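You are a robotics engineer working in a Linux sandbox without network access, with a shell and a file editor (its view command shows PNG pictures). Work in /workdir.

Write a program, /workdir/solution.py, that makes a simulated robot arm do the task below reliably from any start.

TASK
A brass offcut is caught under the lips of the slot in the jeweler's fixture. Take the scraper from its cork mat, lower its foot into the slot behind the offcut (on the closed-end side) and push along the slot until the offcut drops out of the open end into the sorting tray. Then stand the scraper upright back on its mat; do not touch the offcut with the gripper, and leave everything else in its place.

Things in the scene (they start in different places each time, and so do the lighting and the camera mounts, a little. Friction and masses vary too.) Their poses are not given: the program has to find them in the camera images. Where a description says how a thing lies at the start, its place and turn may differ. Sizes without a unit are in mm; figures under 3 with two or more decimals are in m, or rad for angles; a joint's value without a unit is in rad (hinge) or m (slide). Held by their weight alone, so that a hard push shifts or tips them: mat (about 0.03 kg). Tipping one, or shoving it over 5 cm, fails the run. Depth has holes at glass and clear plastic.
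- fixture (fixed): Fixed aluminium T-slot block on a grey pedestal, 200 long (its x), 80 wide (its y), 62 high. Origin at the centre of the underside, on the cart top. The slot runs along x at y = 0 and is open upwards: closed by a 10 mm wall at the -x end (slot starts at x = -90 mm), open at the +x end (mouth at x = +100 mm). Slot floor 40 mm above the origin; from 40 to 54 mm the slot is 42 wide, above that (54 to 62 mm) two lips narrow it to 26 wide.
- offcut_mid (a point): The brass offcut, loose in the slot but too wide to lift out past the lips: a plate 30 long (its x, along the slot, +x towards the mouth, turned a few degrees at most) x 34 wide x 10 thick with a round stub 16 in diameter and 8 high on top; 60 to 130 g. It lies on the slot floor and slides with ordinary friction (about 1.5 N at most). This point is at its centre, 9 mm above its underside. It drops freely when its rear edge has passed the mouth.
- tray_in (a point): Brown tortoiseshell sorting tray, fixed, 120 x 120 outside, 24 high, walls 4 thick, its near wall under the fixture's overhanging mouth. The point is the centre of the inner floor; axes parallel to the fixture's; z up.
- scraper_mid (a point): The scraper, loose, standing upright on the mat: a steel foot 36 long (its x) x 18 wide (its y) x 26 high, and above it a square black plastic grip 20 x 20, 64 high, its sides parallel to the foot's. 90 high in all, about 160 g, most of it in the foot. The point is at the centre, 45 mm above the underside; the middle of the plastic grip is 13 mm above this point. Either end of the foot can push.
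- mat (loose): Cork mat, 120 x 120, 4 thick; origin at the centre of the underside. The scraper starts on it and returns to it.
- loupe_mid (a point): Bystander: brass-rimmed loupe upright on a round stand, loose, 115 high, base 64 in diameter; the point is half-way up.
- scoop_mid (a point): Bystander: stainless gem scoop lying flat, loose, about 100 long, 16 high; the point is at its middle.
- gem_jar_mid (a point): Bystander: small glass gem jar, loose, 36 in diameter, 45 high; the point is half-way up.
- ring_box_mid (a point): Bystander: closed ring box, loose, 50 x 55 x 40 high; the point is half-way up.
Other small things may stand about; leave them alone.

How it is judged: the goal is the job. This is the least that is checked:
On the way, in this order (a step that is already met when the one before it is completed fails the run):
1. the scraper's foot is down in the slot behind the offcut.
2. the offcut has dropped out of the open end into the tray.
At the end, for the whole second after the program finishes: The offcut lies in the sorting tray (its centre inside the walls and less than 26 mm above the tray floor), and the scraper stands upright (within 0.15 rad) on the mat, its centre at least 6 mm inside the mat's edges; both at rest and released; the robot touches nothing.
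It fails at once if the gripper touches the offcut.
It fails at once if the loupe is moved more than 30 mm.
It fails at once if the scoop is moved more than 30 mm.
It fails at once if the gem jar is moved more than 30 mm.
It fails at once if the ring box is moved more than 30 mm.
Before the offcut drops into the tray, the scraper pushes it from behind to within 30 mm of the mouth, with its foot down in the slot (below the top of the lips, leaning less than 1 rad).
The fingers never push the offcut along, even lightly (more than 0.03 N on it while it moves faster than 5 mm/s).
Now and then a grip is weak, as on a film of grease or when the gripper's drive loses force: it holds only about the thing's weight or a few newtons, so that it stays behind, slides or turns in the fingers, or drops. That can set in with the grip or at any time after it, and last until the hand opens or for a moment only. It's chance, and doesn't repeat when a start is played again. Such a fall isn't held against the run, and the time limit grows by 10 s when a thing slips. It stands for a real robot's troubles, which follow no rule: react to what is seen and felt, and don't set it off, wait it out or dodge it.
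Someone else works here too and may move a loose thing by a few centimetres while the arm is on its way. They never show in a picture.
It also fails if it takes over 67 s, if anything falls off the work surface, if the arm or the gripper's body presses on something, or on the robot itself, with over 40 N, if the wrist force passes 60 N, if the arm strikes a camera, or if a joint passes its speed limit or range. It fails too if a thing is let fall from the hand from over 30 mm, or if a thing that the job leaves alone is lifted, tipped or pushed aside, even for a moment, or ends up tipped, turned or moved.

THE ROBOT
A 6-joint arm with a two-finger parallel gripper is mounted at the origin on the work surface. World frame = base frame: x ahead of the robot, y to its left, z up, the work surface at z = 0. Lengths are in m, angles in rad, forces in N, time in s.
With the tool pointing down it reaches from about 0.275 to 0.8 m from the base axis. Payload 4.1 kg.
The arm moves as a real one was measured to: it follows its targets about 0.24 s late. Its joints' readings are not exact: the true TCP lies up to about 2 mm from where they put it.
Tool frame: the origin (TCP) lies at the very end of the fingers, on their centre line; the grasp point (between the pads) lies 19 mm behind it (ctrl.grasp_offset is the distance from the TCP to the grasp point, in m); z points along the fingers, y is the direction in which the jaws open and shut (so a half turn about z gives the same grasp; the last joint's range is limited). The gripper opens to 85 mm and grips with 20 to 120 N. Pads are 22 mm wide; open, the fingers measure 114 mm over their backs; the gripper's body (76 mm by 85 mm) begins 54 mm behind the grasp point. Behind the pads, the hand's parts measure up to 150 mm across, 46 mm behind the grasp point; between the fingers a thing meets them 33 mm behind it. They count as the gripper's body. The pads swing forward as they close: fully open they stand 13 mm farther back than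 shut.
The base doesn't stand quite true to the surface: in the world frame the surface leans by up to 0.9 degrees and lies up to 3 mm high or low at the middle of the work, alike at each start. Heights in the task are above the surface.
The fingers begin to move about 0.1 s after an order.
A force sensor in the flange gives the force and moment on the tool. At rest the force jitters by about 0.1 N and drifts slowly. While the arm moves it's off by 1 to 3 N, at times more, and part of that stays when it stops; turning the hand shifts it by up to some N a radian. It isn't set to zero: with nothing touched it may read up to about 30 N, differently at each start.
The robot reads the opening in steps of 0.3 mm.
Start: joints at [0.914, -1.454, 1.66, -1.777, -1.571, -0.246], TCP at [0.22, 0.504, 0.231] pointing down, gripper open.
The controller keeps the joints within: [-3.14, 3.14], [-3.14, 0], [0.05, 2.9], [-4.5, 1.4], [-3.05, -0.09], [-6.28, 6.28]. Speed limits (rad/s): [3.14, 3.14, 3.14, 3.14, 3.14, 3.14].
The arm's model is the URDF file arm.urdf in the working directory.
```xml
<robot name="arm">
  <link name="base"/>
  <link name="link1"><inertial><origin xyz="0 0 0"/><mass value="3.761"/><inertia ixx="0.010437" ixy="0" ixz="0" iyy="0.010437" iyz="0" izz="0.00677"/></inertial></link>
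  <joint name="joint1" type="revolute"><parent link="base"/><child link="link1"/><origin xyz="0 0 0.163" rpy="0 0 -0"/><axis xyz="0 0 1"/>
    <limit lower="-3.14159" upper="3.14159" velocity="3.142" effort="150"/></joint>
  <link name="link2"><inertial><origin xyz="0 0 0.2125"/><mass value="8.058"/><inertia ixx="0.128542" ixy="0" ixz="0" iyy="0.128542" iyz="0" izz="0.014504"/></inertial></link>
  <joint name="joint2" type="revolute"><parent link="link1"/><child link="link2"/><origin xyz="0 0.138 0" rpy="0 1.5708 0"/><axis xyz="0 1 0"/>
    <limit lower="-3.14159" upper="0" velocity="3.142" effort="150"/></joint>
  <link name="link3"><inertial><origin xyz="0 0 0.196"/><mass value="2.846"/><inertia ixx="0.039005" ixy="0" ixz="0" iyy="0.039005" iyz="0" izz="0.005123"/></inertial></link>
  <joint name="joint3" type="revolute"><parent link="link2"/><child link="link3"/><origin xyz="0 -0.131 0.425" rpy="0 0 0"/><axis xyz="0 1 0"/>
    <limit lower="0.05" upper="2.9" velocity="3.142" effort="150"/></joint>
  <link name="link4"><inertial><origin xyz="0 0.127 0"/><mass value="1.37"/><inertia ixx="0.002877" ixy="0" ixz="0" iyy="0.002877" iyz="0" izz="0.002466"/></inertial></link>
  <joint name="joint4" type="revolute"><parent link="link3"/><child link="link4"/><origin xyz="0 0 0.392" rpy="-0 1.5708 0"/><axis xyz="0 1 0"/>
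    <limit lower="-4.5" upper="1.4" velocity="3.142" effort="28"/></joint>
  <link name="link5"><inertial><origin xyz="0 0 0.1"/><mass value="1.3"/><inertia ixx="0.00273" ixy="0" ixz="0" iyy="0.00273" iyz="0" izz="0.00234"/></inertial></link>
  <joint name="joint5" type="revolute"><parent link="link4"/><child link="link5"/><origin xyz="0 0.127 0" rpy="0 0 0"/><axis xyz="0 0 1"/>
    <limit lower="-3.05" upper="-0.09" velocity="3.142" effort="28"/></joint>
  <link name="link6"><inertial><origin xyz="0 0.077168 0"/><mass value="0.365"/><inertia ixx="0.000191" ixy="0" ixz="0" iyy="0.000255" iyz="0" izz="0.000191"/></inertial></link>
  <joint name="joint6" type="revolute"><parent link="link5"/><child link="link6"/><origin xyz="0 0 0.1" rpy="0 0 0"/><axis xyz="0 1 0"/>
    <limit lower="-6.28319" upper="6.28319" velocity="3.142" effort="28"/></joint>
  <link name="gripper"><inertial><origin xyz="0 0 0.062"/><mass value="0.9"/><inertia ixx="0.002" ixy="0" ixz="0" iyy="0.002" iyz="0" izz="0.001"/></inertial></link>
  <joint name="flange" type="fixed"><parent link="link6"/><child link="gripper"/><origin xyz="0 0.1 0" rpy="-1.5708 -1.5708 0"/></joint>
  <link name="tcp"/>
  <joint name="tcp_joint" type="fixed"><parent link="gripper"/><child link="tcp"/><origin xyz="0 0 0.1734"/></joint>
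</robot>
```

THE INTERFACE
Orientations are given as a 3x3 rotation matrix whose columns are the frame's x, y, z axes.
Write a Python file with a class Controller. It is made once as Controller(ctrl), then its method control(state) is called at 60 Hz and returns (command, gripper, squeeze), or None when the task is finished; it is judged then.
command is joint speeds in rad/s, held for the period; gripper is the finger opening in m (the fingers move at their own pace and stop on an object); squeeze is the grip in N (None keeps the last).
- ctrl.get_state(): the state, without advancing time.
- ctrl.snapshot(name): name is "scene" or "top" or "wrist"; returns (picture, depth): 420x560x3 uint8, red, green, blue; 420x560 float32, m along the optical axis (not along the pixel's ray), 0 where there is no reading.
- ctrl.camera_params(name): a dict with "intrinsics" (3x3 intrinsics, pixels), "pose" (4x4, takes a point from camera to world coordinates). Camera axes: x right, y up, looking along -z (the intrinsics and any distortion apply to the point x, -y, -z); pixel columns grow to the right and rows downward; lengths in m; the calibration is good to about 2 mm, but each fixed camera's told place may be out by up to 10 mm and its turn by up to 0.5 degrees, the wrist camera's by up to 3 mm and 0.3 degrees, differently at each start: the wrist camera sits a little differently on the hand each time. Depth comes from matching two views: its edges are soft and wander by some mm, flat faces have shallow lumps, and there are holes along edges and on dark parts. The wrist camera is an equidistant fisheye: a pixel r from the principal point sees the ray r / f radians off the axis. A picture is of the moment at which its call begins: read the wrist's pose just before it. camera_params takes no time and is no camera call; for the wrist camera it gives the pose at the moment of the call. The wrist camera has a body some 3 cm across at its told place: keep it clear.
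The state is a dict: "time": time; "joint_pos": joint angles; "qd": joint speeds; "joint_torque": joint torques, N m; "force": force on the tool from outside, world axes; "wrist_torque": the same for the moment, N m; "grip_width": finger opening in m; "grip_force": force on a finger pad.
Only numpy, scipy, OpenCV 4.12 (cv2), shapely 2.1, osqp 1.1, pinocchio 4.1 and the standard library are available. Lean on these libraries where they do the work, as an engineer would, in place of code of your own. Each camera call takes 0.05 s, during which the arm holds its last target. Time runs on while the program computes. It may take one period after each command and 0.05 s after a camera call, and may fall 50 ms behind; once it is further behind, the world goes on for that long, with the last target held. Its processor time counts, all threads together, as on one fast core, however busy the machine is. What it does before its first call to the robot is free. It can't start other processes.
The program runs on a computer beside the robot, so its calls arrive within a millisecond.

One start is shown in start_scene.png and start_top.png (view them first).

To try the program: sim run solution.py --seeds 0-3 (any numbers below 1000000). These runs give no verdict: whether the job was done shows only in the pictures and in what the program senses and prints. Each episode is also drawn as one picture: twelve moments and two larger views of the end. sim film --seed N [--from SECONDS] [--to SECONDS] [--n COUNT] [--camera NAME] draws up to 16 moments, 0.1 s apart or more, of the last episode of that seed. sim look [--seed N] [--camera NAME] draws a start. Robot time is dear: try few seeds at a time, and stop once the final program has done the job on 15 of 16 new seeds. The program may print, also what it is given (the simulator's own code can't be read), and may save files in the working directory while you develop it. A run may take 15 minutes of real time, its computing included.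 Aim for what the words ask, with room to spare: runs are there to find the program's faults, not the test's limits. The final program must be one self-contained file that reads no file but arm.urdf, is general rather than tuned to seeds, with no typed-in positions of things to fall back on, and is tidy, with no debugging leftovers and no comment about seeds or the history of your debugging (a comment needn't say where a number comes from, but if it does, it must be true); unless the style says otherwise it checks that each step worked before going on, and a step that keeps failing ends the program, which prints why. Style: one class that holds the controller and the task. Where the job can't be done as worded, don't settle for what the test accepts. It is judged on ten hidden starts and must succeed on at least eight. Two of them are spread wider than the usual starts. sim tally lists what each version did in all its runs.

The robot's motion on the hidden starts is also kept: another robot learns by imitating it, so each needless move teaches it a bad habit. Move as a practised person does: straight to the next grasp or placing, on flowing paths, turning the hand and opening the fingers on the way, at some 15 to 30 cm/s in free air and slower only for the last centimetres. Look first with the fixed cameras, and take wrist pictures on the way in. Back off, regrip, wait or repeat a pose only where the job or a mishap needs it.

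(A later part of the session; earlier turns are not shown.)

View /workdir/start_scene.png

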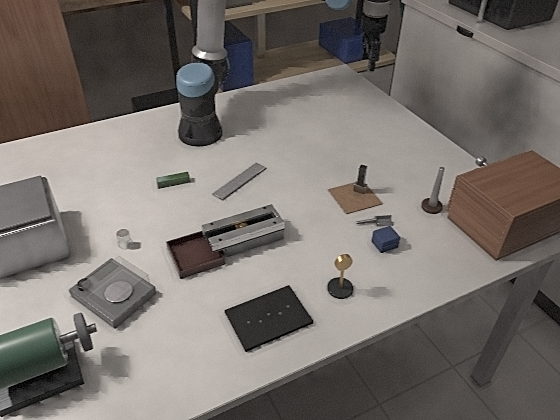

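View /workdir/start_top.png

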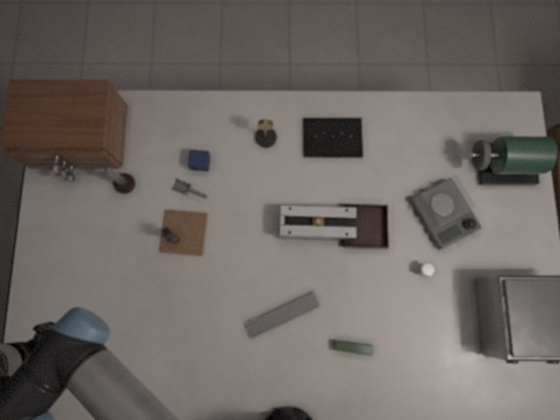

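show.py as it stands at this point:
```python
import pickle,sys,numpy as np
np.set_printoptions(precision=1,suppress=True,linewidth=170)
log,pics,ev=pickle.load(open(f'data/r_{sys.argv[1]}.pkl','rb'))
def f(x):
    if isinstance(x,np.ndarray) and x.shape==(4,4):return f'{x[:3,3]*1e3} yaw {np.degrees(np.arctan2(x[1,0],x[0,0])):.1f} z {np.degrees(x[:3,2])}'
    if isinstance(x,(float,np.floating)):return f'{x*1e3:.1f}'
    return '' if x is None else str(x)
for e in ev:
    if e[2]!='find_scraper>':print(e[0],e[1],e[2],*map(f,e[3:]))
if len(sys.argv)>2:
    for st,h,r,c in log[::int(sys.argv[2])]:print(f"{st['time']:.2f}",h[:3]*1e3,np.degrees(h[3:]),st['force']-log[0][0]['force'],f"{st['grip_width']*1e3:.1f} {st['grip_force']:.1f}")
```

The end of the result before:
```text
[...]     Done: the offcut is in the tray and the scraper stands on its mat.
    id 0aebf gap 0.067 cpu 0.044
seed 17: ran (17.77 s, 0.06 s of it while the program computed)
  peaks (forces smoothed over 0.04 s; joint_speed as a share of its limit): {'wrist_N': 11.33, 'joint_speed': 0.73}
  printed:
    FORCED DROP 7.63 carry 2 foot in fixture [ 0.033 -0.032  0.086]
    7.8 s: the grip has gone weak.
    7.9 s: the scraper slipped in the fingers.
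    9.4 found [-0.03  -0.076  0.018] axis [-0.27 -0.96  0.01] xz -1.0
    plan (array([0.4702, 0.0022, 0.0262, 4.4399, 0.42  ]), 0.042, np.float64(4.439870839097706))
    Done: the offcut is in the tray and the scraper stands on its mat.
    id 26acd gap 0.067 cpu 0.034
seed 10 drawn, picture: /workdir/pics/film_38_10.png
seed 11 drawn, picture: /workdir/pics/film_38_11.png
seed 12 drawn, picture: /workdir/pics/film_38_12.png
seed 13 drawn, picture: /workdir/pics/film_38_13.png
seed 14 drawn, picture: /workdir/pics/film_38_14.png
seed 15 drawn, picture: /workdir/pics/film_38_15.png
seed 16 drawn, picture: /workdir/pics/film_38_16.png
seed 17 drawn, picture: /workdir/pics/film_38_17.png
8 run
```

```bash
cd /workdir; sim film --seed 12 --from 4.4 --to 5.17 --n 8 --camera wrist; sim film --seed 14 --from 9.5 --to 17.3 --n 16 --camera wrist; python3 show.py a4aa1 3 | grep -v "find_mat\|fixt\|offcut" | awk '$1>7.3 && $1<11';echo; python3 show.py 60b04 2 | grep -v "find_mat\|fixt\|offcut" | awk '$1>7.6 && $1<9.3'; echo; python3 show.py 97ec0 | grep -v "find_mat\|fixt\|offcut" | awk '$1>7.3'
```

```text
picture: /workdir/pics/part_1_12.png
picture: /workdir/pics/part_2_14.png
7.33 28 find_held [ 0.1  0.7 46.9] yaw 90.0 z [  0.2  -0.  -57.3] 
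7.58 29 find_held [ 0.2  0.4 46.9] yaw 90.0 z [  0.1  -0.  -57.3] 
7.6 29 recover>
7.67 30 find_held [ 0.2  0.7 50.2] yaw 90.0 z [ -0.   -0.  -57.3] 
7.67 30 find_held [ 0.2  0.7 50.2] yaw 90.0 z [ -0.   -0.  -57.3] 
7.67 30 set_down>
7.67 30 stand_on_mat>
7.67 30 carry>
7.73 31 find_held [-2.   1.5 87.6] yaw 90.0 z [  1.9   0.  -57.3] 
7.73 31 recover>
7.8 32 find_held [-6.1 -6.5 93.1] yaw 90.0 z [  1.8   0.  -57.3] 
7.8 32 find_held [-6.1 -6.5 93.1] yaw 90.0 z [  1.8   0.  -57.3] 
7.8 32 set_down>
7.87 32 release>
8.12 32 release< 
8.12 32 set_down< 
8.23 33 find_scraper< [ 422.9 -101.9   42.9] yaw 66.9 z [ 0.3  0.1 57.3]
8.23 33 recover< 
8.48 33 reach_standing>
8.57 34 find_scraper< [ 423.  -101.6   42.8] yaw 67.3 z [ 0.3  0.1 57.3]
8.82 35 find_scraper< [ 423.4 -101.9   42.7] yaw 66.3 z [ 0.3  0.1 57.3]
9.07 36 find_scraper< [424.  -99.6  42.9] yaw 68.8 z [ 0.3  0.1 57.3]
9.38 36 reach_standing< 
9.38 36 grip>
9.77 37 find_held [ 1.2  0.3 47.3] yaw 90.0 z [ -0.5   0.  -57.3] 
9.77 37 grip< 
9.77 37 stand_on_mat>
9.77 37 carry>
9.77 37 recover>
9.83 38 find_held [ 1.3  1.3 47.4] yaw 90.0 z [ -0.6  -0.  -57.3] 
9.83 38 find_held [ 1.3  1.3 47.4] yaw 90.0 z [ -0.6  -0.  -57.3] 
9.83 38 recover< 
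9.83 38 stand_on_mat>
9.83 38 carry>
10.15 39 find_held [ 0.8  1.2 47.3] yaw 90.0 z [ -0.3   0.  -57.3] 
10.4 40 find_held [ 0.8  1.1 47.3] yaw 90.0 z [ -0.3   0.  -57.3] 
10.65 41 find_held [ 0.6  0.8 47.3] yaw 90.0 z [ -0.1   0.  -57.3] 
10.9 42 find_held [ 0.6  1.5 47.3] yaw 90.0 z [ -0.1   0.  -57.3] 
7.35 [ 415.6 -125.   133.9] [164.1   0. ] [ 3.4  1.9 -1.2] 19.5 40.7
7.40 [ 415.6 -123.6  134.9] [164.1   0. ] [ 2.9  1.9 -0.9] 19.5 40.7
7.45 [ 415.8 -121.7  135.5] [164.1   0. ] [ 2.7  1.8 -1. ] 19.5 40.7
7.50 [ 416.1 -118.9  135.7] [164.  -0.] [ 3.1  1.5 -1.2] 19.5 40.7
7.60 [ 417.3 -110.8  135.9] [164.  -0.] [ 3.   1.1 -0.1] 20.9 0.0
7.75 [420.  -93.3 136.1] [164.1   0. ] [3.2 1.9 0.6] 23.1 0.0
7.85 [421.2 -84.2 136.2] [164.1   0. ] [ 3.5  2.9 -0.3] 23.1 0.0
7.90 [421.6 -81.1 136.3] [164.1   0. ] [2.4 2.5 0.3] 23.1 0.0
7.95 [421.9 -78.9 136.4] [164.1   0. ] [2.6 2.9 0.4] 17.2 0.0
8.00 [422.  -77.6 136.4] [164.1   0. ] [2.5 2.1 0.9] 18.3 0.0
8.05 [422.1 -76.9 136.4] [164.1   0. ] [2.6 1.9 0.4] 25.4 0.0
8.10 [422.1 -76.6 136.5] [164.1   0. ] [3.2 2.1 0.9] 33.0 0.0
8.20 [422.1 -76.4 136.5] [164.1  -0. ] [3.5 1.9 0.5] 47.9 0.0
8.25 [422.1 -76.3 136.5] [164.1   0. ] [3.1 1.6 0.4] 49.9 0.0
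8.30 [422.1 -76.3 136.5] [164.1  -0. ] [2.9 1.6 0.6] 49.9 0.0
8.35 [422.1 -76.3 136.7] [164.1  -0. ] [ 3.4  1.7 -0.3] 49.9 0.0
8.40 [422.  -76.2 137.8] [164.1  -0. ] [ 2.9  1.8 -0.7] 49.9 0.0
8.45 [422.  -76.2 140.4] [164.1  -0. ] [ 2.4  1.9 -0.6] 49.9 0.0
8.50 [422.1 -76.3 144.6] [164.1  -0. ] [ 3.5  2.1 -1.2] 49.9 0.0
8.60 [422.4 -76.7 154.9] [164.1  -0. ] [3.  1.9 0.3] 49.9 0.0
8.65 [422.5 -77.8 159.2] [164.1   0. ] [3.2 3.1 0.9] 49.9 0.0
8.70 [422.7 -80.5 161.7] [163.8   0.1] [2.9 3.  1.4] 49.9 0.0
8.75 [422.9 -84.5 162.2] [163.    0.1] [2.5 2.7 0.8] 49.9 0.0
8.85 [423.3 -93.9 158.3] [160.2   0. ] [2.9 1.4 1.4] 49.9 0.0
8.90 [423.4 -97.5 154.6] [158.9   0. ] [3.2 1.2 1. ] 49.9 0.0
8.95 [423.6 -99.7 149.8] [158.1   0. ] [2.5 1.  1.3] 49.9 0.0
9.00 [ 423.7 -100.8  143.9] [157.6   0. ] [3.7 1.5 1. ] 49.9 0.0
9.10 [ 424.  -101.8  129.9] [156.8   0. ] [ 2.8  0.6 -0.4] 49.9 0.0
9.15 [ 424.1 -101.9  122.7] [156.6   0. ] [3.4 1.1 0.7] 49.9 0.0
9.20 [ 424.2 -101.9  115.6] [156.6  -0. ] [3.4 0.7 0.7] 49.9 0.0
9.25 [ 424.2 -101.6  109. ] [156.9  -0. ] [ 2.5  1.1 -0.2] 49.9 0.0
9.30 [ 424.3 -101.1  103.2] [157.4  -0. ] [3.  1.9 0.3] 49.9 0.0
9.35 [ 424.3 -100.5   98.5] [157.9  -0. ] [ 3.2  2.3 -0.3] 49.9 0.0
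9.40 [ 424.3 -100.    94.9] [158.4  -0. ] [ 2.9  2.7 -0.2] 49.9 0.0
9.45 [424.3 -99.8  92.5] [158.6  -0. ] [2.9 2.5 0.1] 49.9 0.0
9.50 [424.3 -99.7  91.2] [158.7  -0. ] [ 3.1  1.5 -0.7] 48.5 0.0
9.55 [424.2 -99.6  90.5] [158.7  -0. ] [ 2.6  2.3 -0.2] 41.7 0.0
9.60 [424.3 -99.6  90.2] [158.8  -0. ] [2.9 2.1 0.2] 34.1 0.0
9.65 [424.3 -99.6  90. ] [158.8  -0. ] [3.2 2.2 0.5] 26.8 0.0
9.70 [424.3 -99.6  90. ] [158.8   0. ] [-0.1  6.4 22.1] 19.5 37.3
9.85 [424.4 -99.6  90.1] [158.8   0. ] [2.4 2.8 4.2] 19.5 39.3
9.90 [424.4 -99.6  90.1] [158.8   0. ] [2.7 2.5 2.9] 19.5 39.2
9.95 [424.3 -99.6  90.2] [158.8   0. ] [ 2.2  2.2 -1. ] 19.5 39.0
10.00 [424.2 -99.5  91.1] [158.8  -0. ] [ 2.5  2.8 -2.1] 19.5 39.0
10.05 [424.1 -99.5  93.5] [158.8  -0. ] [ 2.9  2.1 -2.5] 19.5 39.0
10.10 [424.2 -99.5  97.6] [158.8  -0. ] [ 3.6  3.  -1.8] 19.5 39.0
10.20 [424.5 -99.7 110.3] [158.8  -0. ] [ 3.6  1.3 -1. ] 19.5 39.0
10.25 [424.7 -99.8 117.2] [158.8   0. ] [ 3.  2. -1.] 19.5 39.0
10.30 [424.8 -99.8 123.6] [158.8   0. ] [ 3.4  1.2 -0.6] 19.5 39.0
10.35 [424.9 -99.5 129. ] [158.8   0. ] [ 3.6  2.1 -0.7] 19.5 39.0
10.45 [425.1 -97.3 134.6] [158.8   0.1] [ 2.9  2.  -1.1] 19.5 39.0
10.50 [425.2 -95.4 135.5] [158.8   0. ] [ 3.5  1.7 -1.2] 19.5 39.0
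10.55 [425.5 -92.7 136. ] [158.8   0. ] [ 3.2  1.3 -1.8] 19.5 39.0
10.60 [425.9 -89.  136.2] [158.8   0. ] [ 3.5  0.9 -1.3] 19.5 39.0
10.70 [427.3 -78.6 136.4] [158.8   0. ] [ 3.4  1.6 -0.6] 19.5 39.0
10.75 [428.3 -72.1 136.5] [158.8   0. ] [ 2.8  0.8 -0.9] 19.5 39.0
10.80 [429.3 -64.5 136.5] [158.8   0. ] [ 2.9  1.3 -1.3] 19.5 39.0
10.85 [430.6 -55.7 136.5] [158.8   0. ] [ 2.5  0.1 -1.3] 19.5 39.0
10.95 [433.7 -34.7 136.5] [158.8   0. ] [ 3.5  1.6 -1. ] 19.5 39.0

7.65 29 find_held [-0.5  1.1 47. ] yaw -90.0 z [  0.3   0.  -57.3] 
7.9 30 find_held [-0.5  0.4 47.2] yaw -90.0 z [  0.3   0.  -57.3] 
8.28 30 lower< 
8.28 30 release>
8.5 30 release< 
8.5 30 stand_on_mat< 
8.5 30 withdraw>
7.68 [531.5 285.5 133.8] [-7.9 -0. ] [ 3.2  5.1 -1.2] 19.5 43.1
7.72 [527.6 293.1 132.8] [-7.9  0. ] [ 4.3  4.  -0.3] 19.5 43.1
7.75 [524.1 300.2 131.3] [-7.9 -0. ] [4.  3.3 0.7] 19.5 43.1
7.78 [520.7 306.9 129.1] [-7.9 -0. ] [4.3 4.1 0.3] 19.5 43.1
7.82 [517.6 313.1 126. ] [-7.9 -0. ] [ 3.7  5.  -0.4] 19.5 43.1
7.85 [514.8 318.8 122.3] [-7.9 -0. ] [ 3.4  4.  -0.1] 19.5 43.1
7.93 [509.  330.8 110. ] [-7.9 -0. ] [ 4.   4.5 -0.6] 19.5 43.1
7.97 [507.1 334.5 104.3] [-7.9 -0. ] [ 3.4  3.3 -1.3] 19.5 43.1
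8.00 [505.5 337.7  98.6] [-7.9  0. ] [ 3.7  3.5 -0.8] 19.5 43.1
8.03 [504.2 340.4  92.8] [-7.9  0. ] [3.9 4.1 0.8] 22.3 0.0
8.07 [503.2 342.6  87. ] [-7.9  0. ] [3.3 3.5 0.1] 22.8 0.0
8.10 [502.3 344.3  81.4] [-7.9  0. ] [3.3 2.3 0.9] 23.1 0.0
8.13 [501.6 345.5  76.2] [-7.9  0. ] [ 4.3  4.6 -0.1] 23.1 0.0
8.17 [501.1 346.4  71.5] [-7.9  0. ] [3.7 4.6 0. ] 23.1 0.5
8.20 [500.7 347.   67.5] [-7.9  0. ] [3.8 3.9 0.1] 23.1 0.3
8.23 [500.4 347.3  64.2] [-7.9  0. ] [4.2 4.6 0.1] 23.1 0.3
8.27 [500.3 347.6  61.7] [-7.9  0. ] [4.1 5.7 1. ] 21.7 0.2
8.30 [500.5 347.9  60.3] [-7.9 -0. ] [-3.9 -2.5 33.5] 19.5 39.9
8.33 [501.  348.   60.2] [-7.9 -0.2] [-4.6 -2.5 41. ] 19.5 41.0
8.37 [501.2 348.   60.2] [-7.9 -0.2] [-5.2 -2.6 38.2] 19.5 40.7
8.40 [501.1 348.   60.2] [-7.9 -0.2] [4.5 5.  2. ] 20.9 0.0
8.43 [500.5 347.9  59.3] [-7.9 -0.1] [ 4.2  3.5 -0.2] 25.4 0.0
8.47 [500.2 347.8  59. ] [-7.9 -0. ] [ 4.4  3.9 -0.4] 30.5 0.0
8.50 [500.2 347.7  59.1] [-7.9  0. ] [ 4.3  3.7 -0.1] 35.2 0.0
8.53 [500.2 347.7  59.3] [-7.9  0. ] [4.7 3.5 0.1] 40.3 0.0
8.57 [500.2 347.7  59.6] [-7.9  0. ] [4.7 3.8 0.6] 45.4 0.0
8.60 [500.2 347.7  59.9] [-7.9  0. ] [4.4 3.7 0.1] 49.4 0.0
8.63 [500.2 347.7  60.3] [-7.9  0. ] [4.5 3.3 0.1] 49.9 0.0
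8.67 [500.1 347.7  61.1] [-7.9  0. ] [ 4.8  3.3 -0.6] 49.9 0.0
8.70 [500.1 347.6  62.4] [-7.9  0.1] [ 4.2  2.8 -0.6] 49.9 0.0
8.73 [500.1 347.6  64.5] [-7.9  0.1] [ 4.5  3.  -0.2] 49.9 0.0
8.77 [500.1 347.6  67.3] [-7.9  0.1] [ 4.   2.9 -0.7] 49.9 0.0
8.80 [500.1 347.6  70.9] [-7.9  0.1] [ 3.   3.8 -1.3] 49.9 0.0
8.83 [500.2 347.7  75.3] [-7.9  0.1] [ 3.3  3.7 -0.7] 49.9 0.0
8.87 [500.3 347.7  80.4] [-7.9  0.1] [ 2.9  3.2 -0.7] 49.9 0.0
8.90 [500.4 347.8  86. ] [-7.9  0.1] [ 3.4  2.9 -0.2] 49.9 0.0
8.93 [500.5 347.8  92. ] [-7.9  0.1] [ 3.3  3.9 -0.6] 49.9 0.0
8.97 [500.7 347.9  98.1] [-7.9  0. ] [ 2.7  3.7 -0.2] 49.9 0.0
9.00 [500.8 347.9 104.1] [-7.9  0. ] [3.6 3.8 0.7] 49.9 0.0
9.03 [500.8 347.9 109.9] [-7.9  0. ] [ 4.2  3.6 -0.1] 49.9 0.0
9.07 [500.9 348.  115.3] [-7.9  0. ] [3.2 2.9 0.9] 49.9 0.0
9.10 [500.9 348.  120. ] [-7.9 -0. ] [3.6 3.1 0.7] 49.9 0.0
9.13 [500.9 348.  124. ] [-7.9 -0. ] [3.5 2.6 1.4] 49.9 0.0
9.17 [500.8 348.  127.2] [-7.9 -0. ] [4.1 3.5 0.5] 49.9 0.0
9.20 [500.8 347.9 129.6] [-7.9 -0. ] [ 3.4  3.4 -0.1] 49.9 0.0
9.23 [500.7 347.9 131.1] [-7.9 -0. ] [ 3.6  3.2 -0.1] 49.9 0.0

7.4 28 find_held [ 0.2 -2.  46.7] yaw -90.0 z [  0.4   0.  -57.3] 
7.43 28 recover>
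7.5 29 find_held [ 0.1 -1.7 49.9] yaw -90.0 z [  0.3   0.  -57.3] 
7.5 29 find_held [ 0.1 -1.7 49.9] yaw -90.0 z [  0.3   0.  -57.3] 
7.5 29 set_down>
7.5 29 stand_on_mat>
7.5 29 carry>
7.57 30 find_held [-0.5 -6.6 87.9] yaw -90.0 z [  0.7   0.  -57.3] 
7.57 30 recover>
7.63 31 find_held [  5.1 -11.1 122.3] yaw -90.0 z [ -5.3  -0.  -57.1] 
7.63 31 find_held [  5.1 -11.1 122.3] yaw -90.0 z [ -5.3  -0.  -57.1] 
7.63 31 set_down>
7.63 31 lower>
7.8 31 recover>
7.87 32 release>
8.22 32 release< 
8.45 33 find_scraper< [584.7 132.7  21.9] yaw -19.8 z [-9.9 56.4 -0.4]
8.45 33 search>
9.38 34 find_scraper< [584.4 133.2  21.5] yaw 15.3 z [-9.5 56.5  0. ]
9.38 34 search< namespace(rgb=array([[[124, 121, 120],
        [126, 124, 123],
        [124, 122, 121],
        [145, 144, 142],
        [141, 140, 139],
        [142, 141, 140]],
       [[126, 124, 123],
        [121, 119, 118],
        [123, 121, 120],
        [143, 142, 141],
        [142, 141, 140],
        [144, 143, 141]],
       [[121, 118, 117],
        [126, 124, 122],
        [120, 118, 117],
        [145, 143, 142],
        [144, 143, 142],
        [139, 138, 136]],
       [[ 99,  96,  95],
        [ 98,  96,  95],
        [ 96,  94,  92],
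        [113, 110, 108],
        [115, 112, 110],
        [116, 112, 110]],
       [[103, 101,  99],
        [100,  98,  96],
        [ 94,  92,  90],
        [117, 114, 112],
        [121, 117, 116],
        [114, 110, 109]],
       [[ 94,  93,  90],
        [ 96,  94,  92],
        [ 96,  94,  91],
        [117, 114, 112],
        [119, 115, 113],
        [116, 112, 111]]], shape=(420, 560, 3), dtype=uint8), depth=array([[0.2, 0.2, 0.2, ..., 0.2, 0.2, 0.2],
       [0.2, 0.2, 0.2, ..., 0.3, 0.2, 0.2],
       [0.2, 0.2, 0.2, ..., 0.2, 0.3, 0.2],
       [0.6, 0.6, 0.6, ..., 0. , 0.5, 0.5],
       [0.6, 0.6, 0.6, ..., 0.5, 0.5, 0.5],
       [0.6, 0.6, 0.6, ..., 0.5, 0.5, 0.5]], shape=(420, 560), dtype=float32), points=array([[[ 0.9,  0.4, -0. ],
        [ 0.9,  0.4,  0. ],
        [ 0.9,  0.4, -0. ],
        [ 0.7, -0.3,  0. ],
        [ 0.7, -0.3,  0. ],
        [ 0.7, -0.3,  0. ]],
       [[ 0.9,  0.4, -0. ],
        [ 0.9,  0.4,  0. ],
        [ 0.9,  0.4,  0. ],
        [ 0.7, -0.3,  0. ],
        [ 0.7, -0.3,  0. ],
        [ 0.7, -0.3,  0. ]],
       [[ 0.9,  0.4,  0. ],
        [ 0.9,  0.4,  0. ],
        [ 0.9,  0.4, -0. ],
        [ 0.7, -0.3,  0. ],
        [ 0.7, -0.3,  0. ],
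        [ 0.7, -0.3,  0. ]],
       [[ 0.1,  1.2, -0. ],
        [ 0.1,  1.2, -0. ],
        [ 0.1,  1.2, -0. ],
        [ 0.6,  0.1,  0.3],
        [-0.2, -0.4,  0. ],
        [-0.2, -0.4,  0. ]],
       [[ 0.1,  1.2, -0. ],
        [ 0.1,  1.2, -0. ],
        [ 0.1,  1.2, -0. ],
        [-0.2, -0.4,  0. ],
        [-0.2, -0.4,  0. ],
        [-0.2, -0.4,  0. ]],
       [[ 0.1,  1.2, -0. ],
        [ 0.1,  1.2, -0. ],
        [ 0.1,  1.2, -0. ],
        [-0.2, -0.4,  0. ],
        [-0.2, -0.4,  0. ],
        [-0.2, -0.4,  0. ]]], shape=(420, 560, 3), dtype=float32), valid=array([[ True,  True,  True, ...,  True,  True,  True],
       [ True,  True,  True, ...,  True,  True,  True],
       [ True,  True,  True, ...,  True,  True,  True],
       [ True,  True,  True, ..., False,  True,  True],
       [ True,  True,  True, ..., False,  True,  True],
       [ True,  True,  True, ..., False,  True,  True]], shape=(420, 560)), height=array([[-0. , -0. , -0. , ..., -0. , -0. , -0. ],
       [-0. ,  0. , -0. , ..., -0. ,  0. , -0. ],
       [ 0. ,  0. , -0. , ..., -0. , -0. ,  0. ],
       [-0. , -0. , -0. , ...,  0.3,  0. ,  0. ],
       [-0. , -0. , -0. , ...,  0. ,  0. ,  0. ],
       [-0. , -0. , -0. , ...,  0. ,  0. ,  0. ]], shape=(420, 560), dtype=float32), plane=array([-0.,  0.,  0.]), normal=array([ 0., -0.,  1.]), tool=array([[ 1. , -0.3, -0. ,  0.5],
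       [-0.3, -1. ,  0. ,  0.1],
       [-0. ,  0. , -1. ,  0.2],
       [ 0. ,  0. ,  0. ,  1. ]]), camera=array([[-0.3,  0.9,  0.3,  0.6],
       [-1. , -0.3, -0.1,  0.1],
       [ 0. , -0.3,  1. ,  0.3],
       [ 0. ,  0. ,  0. ,  1. ]]), intrinsics=array([[325.2,   0. , 283.7],
       [  0. , 325.2, 214.1],
       [  0. ,   0. ,   1. ]]))
9.38 34 right>
9.38 34 plan_righting>
9.4 34 plan_righting< (array([ 0.6,  0.2,  0. , -1.4, -0.8]), 0.042, np.float64(-1.403604376461435))
12.1 34 grip>
12.43 35 find_held [31.9 -1.7 37.2] yaw 180.0 z [-39.7   0.  -41.3] 
12.43 35 grip< 
12.43 35 stand_on_mat>
12.43 35 carry>
12.63 35 recover>
12.7 36 find_held [30.1 -3.9 38.5] yaw -180.0 z [-38.6   0.  -42.3] 
12.7 36 find_held [30.1 -3.9 38.5] yaw -180.0 z [-38.6   0.  -42.3] 
12.7 36 set_down>
12.77 36 release>
13.08 36 release< 
13.08 36 set_down< 
13.22 37 find_scraper< [586.6 132.1  21.6] yaw 84.0 z [-10.3  56.4   0.1]
13.22 37 search>
14.8 38 find_scraper< [586.9 132.1  21.8] yaw -14.1 z [-7.4 56.8 -0.3]
14.8 38 search< namespace(rgb=array([[[ 85,  79,  73],
        [ 64,  55,  48],
        [ 54,  42,  35],
        [121, 119, 118],
        [123, 121, 120],
        [120, 119, 117]],
       [[ 77,  70,  64],
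        [ 57,  48,  40],
        [ 43,  31,  23],
        [120, 118, 116],
        [119, 117, 115],
        [120, 119, 117]],
       [[ 69,  61,  54],
        [ 52,  42,  34],
        [ 55,  43,  34],
        [118, 116, 115],
        [123, 121, 120],
        [122, 121, 119]],
       [[ 67,  64,  58],
        [ 62,  59,  53],
        [ 72,  69,  63],
        [ 97,  95,  94],
        [102, 100,  99],
        [ 98,  96,  95]],
       [[ 63,  61,  55],
        [ 57,  55,  49],
        [ 63,  60,  54],
        [106, 105, 104],
        [102, 101,  99],
        [ 99,  98,  97]],
       [[ 59,  57,  51],
        [ 63,  61,  55],
        [ 66,  63,  57],
        [ 96,  94,  93],
        [101,  99,  98],
        [104, 102, 101]]], shape=(420, 560, 3), dtype=uint8), depth=array([[0.8, 0.8, 0.8, ..., 0.3, 0.3, 0.3],
       [0.8, 0.8, 0.8, ..., 0.3, 0.3, 0.3],
       [0.8, 0.8, 0.8, ..., 0.3, 0.3, 0.3],
       [1. , 1. , 1. , ..., 0. , 0.5, 0.5],
       [1. , 1. , 1. , ..., 0.5, 0.5, 0.5],
       [1. , 1. , 1. , ..., 0.5, 0.5, 0.5]], shape=(420, 560), dtype=float32), points=array([[[ 1.9, -0.3, -0.7],
        [ 1.9, -0.3, -0.7],
        [ 1.8, -0.3, -0.7],
        [ 0.3, -0.2,  0. ],
        [ 0.3, -0.2,  0. ],
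        [ 0.3, -0.2,  0. ]],
       [[ 1.9, -0.3, -0.7],
        [ 1.8, -0.3, -0.7],
        [ 1.8, -0.3, -0.7],
        [ 0.3, -0.2,  0. ],
        [ 0.3, -0.2,  0. ],
        [ 0.3, -0.2,  0. ]],
       [[ 1.9, -0.3, -0.7],
        [ 1.8, -0.3, -0.7],
        [ 1.8, -0.3, -0.7],
        [ 0.3, -0.2,  0. ],
        [ 0.3, -0.2,  0. ],
        [ 0.3, -0.2,  0. ]],
       [[ 1.9,  1.6, -0.4],
        [ 1.8,  1.6, -0.4],
        [ 1.8,  1.6, -0.4],
        [ 0.6,  0.1,  0.3],
        [-0.1,  0.6,  0. ],
        [-0.2,  0.6,  0. ]],
       [[ 1.9,  1.6, -0.3],
        [ 1.9,  1.6, -0.4],
        [ 1.8,  1.6, -0.4],
        [-0.1,  0.6,  0. ],
        [-0.2,  0.6,  0. ],
        [-0.2,  0.6,  0. ]],
       [[ 1.9,  1.6, -0.3],
        [ 1.9,  1.6, -0.3],
        [ 1.9,  1.6, -0.4],
        [-0.2,  0.6,  0. ],
        [-0.2,  0.6,  0. ],
        [-0.2,  0.6,  0. ]]], shape=(420, 560, 3), dtype=float32), valid=array([[ True,  True,  True, ...,  True,  True,  True],
       [ True,  True,  True, ...,  True,  True,  True],
       [ True,  True,  True, ...,  True,  True,  True],
       [ True,  True,  True, ..., False, False, False],
       [ True,  True,  True, ..., False,  True,  True],
       [ True,  True,  True, ..., False,  True,  True]], shape=(420, 560)), height=array([[-0.7, -0.7, -0.7, ...,  0. ,  0. , -0. ],
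       [-0.7, -0.7, -0.7, ..., -0. , -0. , -0. ],
       [-0.7, -0.7, -0.7, ...,  0. ,  0. , -0. ],
       [-0.4, -0.4, -0.4, ...,  0.3,  0. ,  0. ],
       [-0.4, -0.4, -0.4, ...,  0. ,  0. ,  0. ],
       [-0.3, -0.3, -0.4, ...,  0. ,  0. ,  0. ]], shape=(420, 560), dtype=float32), plane=array([-0.,  0.,  0.]), normal=array([ 0., -0.,  1.]), tool=array([[ 0.2, -1. , -0. ,  0.6],
       [-1. , -0.2, -0. ,  0.2],
       [ 0. ,  0. , -1. ,  0.2],
       [ 0. ,  0. ,  0. ,  1. ]]), camera=array([[-1. ,  0.2,  0.1,  0.6],
       [-0.2, -0.9, -0.3,  0.1],
       [ 0. , -0.3,  1. ,  0.3],
       [ 0. ,  0. ,  0. ,  1. ]]), intrinsics=array([[325.2,   0. , 283.7],
       [  0. , 325.2, 214.1],
       [  0. ,   0. ,   1. ]]))
14.8 38 right>
14.8 38 plan_righting>
14.82 38 plan_righting< (array([ 0.6,  0.2,  0. , -1.4, -0.8]), 0.042, np.float64(-1.4412884102148513))
16.93 38 grip>
17.27 39 find_held [30.7  0.1 35.8] yaw 180.0 z [-39.9   0.  -41.2] 
17.27 39 grip< 
17.27 39 stand_on_mat>
17.27 39 carry>
17.6 40 find_held [24.1 -2.2 39.4] yaw -180.0 z [-36.4   0.  -44.3] 
17.6 40 recover>
17.67 41 find_held [16.3 -1.8 43.6] yaw 180.0 z [-30.8   0.  -48.3] 
17.67 41 find_held [16.3 -1.8 43.6] yaw 180.0 z [-30.8   0.  -48.3] 
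17.67 41 set_down>
17.73 41 release>
17.97 41 release< 
17.97 41 set_down< 
18.1 42 find_scraper< [586.5 152.3  26.6] yaw 99.9 z [-7.7 56.4  6.1]
18.1 42 search>
19.55 43 find_scraper< [580.8 162.9  22. ] yaw -12.5 z [-4.5 57.1 -0.5]
19.55 43 search< namespace(rgb=array([[[ 59,  43,  35],
        [ 53,  36,  28],
        [ 57,  41,  33],
        [124, 122, 121],
        [119, 117, 116],
        [119, 117, 116]],
       [[ 63,  46,  39],
        [ 52,  35,  28],
        [ 62,  46,  38],
        [120, 118, 117],
        [115, 113, 112],
        [120, 118, 117]],
       [[ 61,  45,  37],
        [ 56,  39,  32],
        [ 64,  48,  40],
        [120, 118, 117],
        [123, 121, 120],
        [122, 121, 120]],
       [[ 59,  56,  50],
        [ 58,  55,  50],
        [ 58,  55,  50],
        [ 99,  97,  96],
        [100,  98,  97],
        [101,  99,  98]],
       [[ 66,  63,  57],
        [ 67,  64,  58],
        [ 52,  50,  44],
        [ 96,  95,  93],
        [103, 101, 100],
        [107, 105, 104]],
       [[ 64,  61,  55],
        [ 61,  58,  52],
        [ 60,  58,  52],
        [108, 106, 105],
        [ 96,  94,  92],
        [ 97,  95,  93]]], shape=(420, 560, 3), dtype=uint8), depth=array([[0.8, 0.8, 0.8, ..., 0.3, 0.3, 0.3],
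       [0.8, 0.8, 0.8, ..., 0.3, 0.3, 0.3],
       [0.8, 0.8, 0.8, ..., 0.3, 0.3, 0.3],
       [1. , 1. , 1. , ..., 0. , 0.5, 0.5],
       [1. , 1. , 1. , ..., 0.5, 0.5, 0.5],
       [1. , 1. , 1. , ..., 0.5, 0.5, 0.5]], shape=(420, 560), dtype=float32), points=array([[[ 1.9, -0.4, -0.7],
        [ 1.8, -0.4, -0.7],
        [ 1.8, -0.4, -0.7],
        [ 0.3, -0.1,  0. ],
        [ 0.3, -0.1,  0. ],
        [ 0.3, -0.1,  0. ]],
       [[ 1.9, -0.4, -0.7],
        [ 1.9, -0.4, -0.7],
        [ 1.8, -0.4, -0.7],
        [ 0.3, -0.1,  0. ],
        [ 0.3, -0.1,  0. ],
        [ 0.3, -0.1,  0. ]],
       [[ 1.8, -0.4, -0.7],
        [ 1.8, -0.4, -0.7],
        [ 1.8, -0.4, -0.7],
        [ 0.3, -0.1,  0. ],
        [ 0.3, -0.1,  0. ],
        [ 0.3, -0.1,  0. ]],
       [[ 1.9,  1.5, -0.3],
        [ 1.9,  1.5, -0.3],
        [ 1.9,  1.5, -0.3],
        [ 0.6,  0.1,  0.3],
        [-0.1,  0.6,  0. ],
        [-0.1,  0.6,  0. ]],
       [[ 1.9,  1.6, -0.3],
        [ 1.9,  1.6, -0.3],
        [ 1.9,  1.6, -0.3],
        [-0.1,  0.6,  0. ],
        [-0.1,  0.6,  0. ],
        [-0.2,  0.6,  0. ]],
       [[ 1.9,  1.6, -0.3],
        [ 1.9,  1.6, -0.3],
        [ 1.9,  1.6, -0.3],
        [-0.1,  0.6,  0. ],
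        [-0.2,  0.7,  0. ],
        [-0.2,  0.7,  0. ]]], shape=(420, 560, 3), dtype=float32), valid=array([[ True,  True,  True, ...,  True,  True,  True],
       [ True,  True,  True, ...,  True,  True,  True],
       [ True,  True,  True, ...,  True,  True,  True],
       [ True,  True,  True, ..., False,  True,  True],
       [ True,  True,  True, ..., False,  True,  True],
       [ True,  True,  True, ..., False,  True,  True]], shape=(420, 560)), height=array([[-0.7, -0.7, -0.7, ..., -0. ,  0. , -0. ],
       [-0.7, -0.7, -0.7, ..., -0. ,  0. , -0. ],
       [-0.7, -0.7, -0.7, ...,  0. , -0. , -0. ],
       [-0.3, -0.3, -0.3, ...,  0.3,  0. ,  0. ],
       [-0.3, -0.3, -0.3, ...,  0. ,  0. ,  0. ],
       [-0.3, -0.3, -0.3, ...,  0. , -0. , -0. ]], shape=(420, 560), dtype=float32), plane=array([-0.,  0.,  0.]), normal=array([ 0., -0.,  1.]), tool=array([[ 0.1, -1. , -0. ,  0.6],
       [-1. , -0.1, -0. ,  0.2],
       [ 0. ,  0. , -1. ,  0.2],
       [ 0. ,  0. ,  0. ,  1. ]]), camera=array([[-1. ,  0.1,  0. ,  0.6],
       [-0.1, -1. , -0.3,  0.1],
       [ 0. , -0.3,  1. ,  0.3],
       [ 0. ,  0. ,  0. ,  1. ]]), intrinsics=array([[325.2,   0. , 283.7],
       [  0. , 325.2, 214.1],
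       [  0. ,   0. ,   1. ]]))
19.55 43 right>
19.55 43 plan_righting>
19.57 43 plan_righting< (array([ 0.6,  0.2,  0. , -1.5, -0.8]), 0.042, np.float64(-1.4910511752505844))
21.68 43 grip>
22.02 44 find_held [30.4  0.1 35.8] yaw -180.0 z [-39.7   0.  -41.3] 
22.02 44 grip< 
22.02 44 stand_on_mat>
22.02 44 carry>
22.35 45 find_held [29.9 -0.5 36.1] yaw -180.0 z [-39.3   0.  -41.7] 
22.6 46 find_held [30.1 -1.6 36.1] yaw -180.0 z [-39.4   0.  -41.6] 
22.85 47 find_held [30.3 -1.6 36.3] yaw -180.0 z [-39.4   0.  -41.6] 
23.1 48 find_held [30.4 -3.  36.2] yaw -180.0 z [-39.5   0.  -41.5] 
23.35 49 find_held [30.3 -0.5 36.3] yaw -180.0 z [-39.4  -0.  -41.6] 
23.37 49 carry< 
23.37 49 lower>
23.6 50 find_held [30.3 -3.2 35.9] yaw 180.0 z [-39.6  -0.  -41.4] 
23.85 51 find_held [30.6 -2.7 35.9] yaw -180.0 z [-39.7  -0.  -41.3] 
24.1 52 find_held [30.7 -1.9 35.8] yaw 180.0 z [-39.8  -0.  -41.2] 
24.85 52 lower< 
24.85 52 release>
25.07 52 release< 
25.07 52 stand_on_mat< 
25.07 52 right< 
25.07 52 recover< 
25.07 52 withdraw>
25.88 53 find_scraper< [361.6 391.9   7.8] yaw 95.2 z [ 0.2 -0.1 57.3]
25.88 53 withdraw<
```

View /workdir/pics/part_1_12.png

View /workdir/pics/part_2_14.png

View /workdir/pics/film_38_14.png

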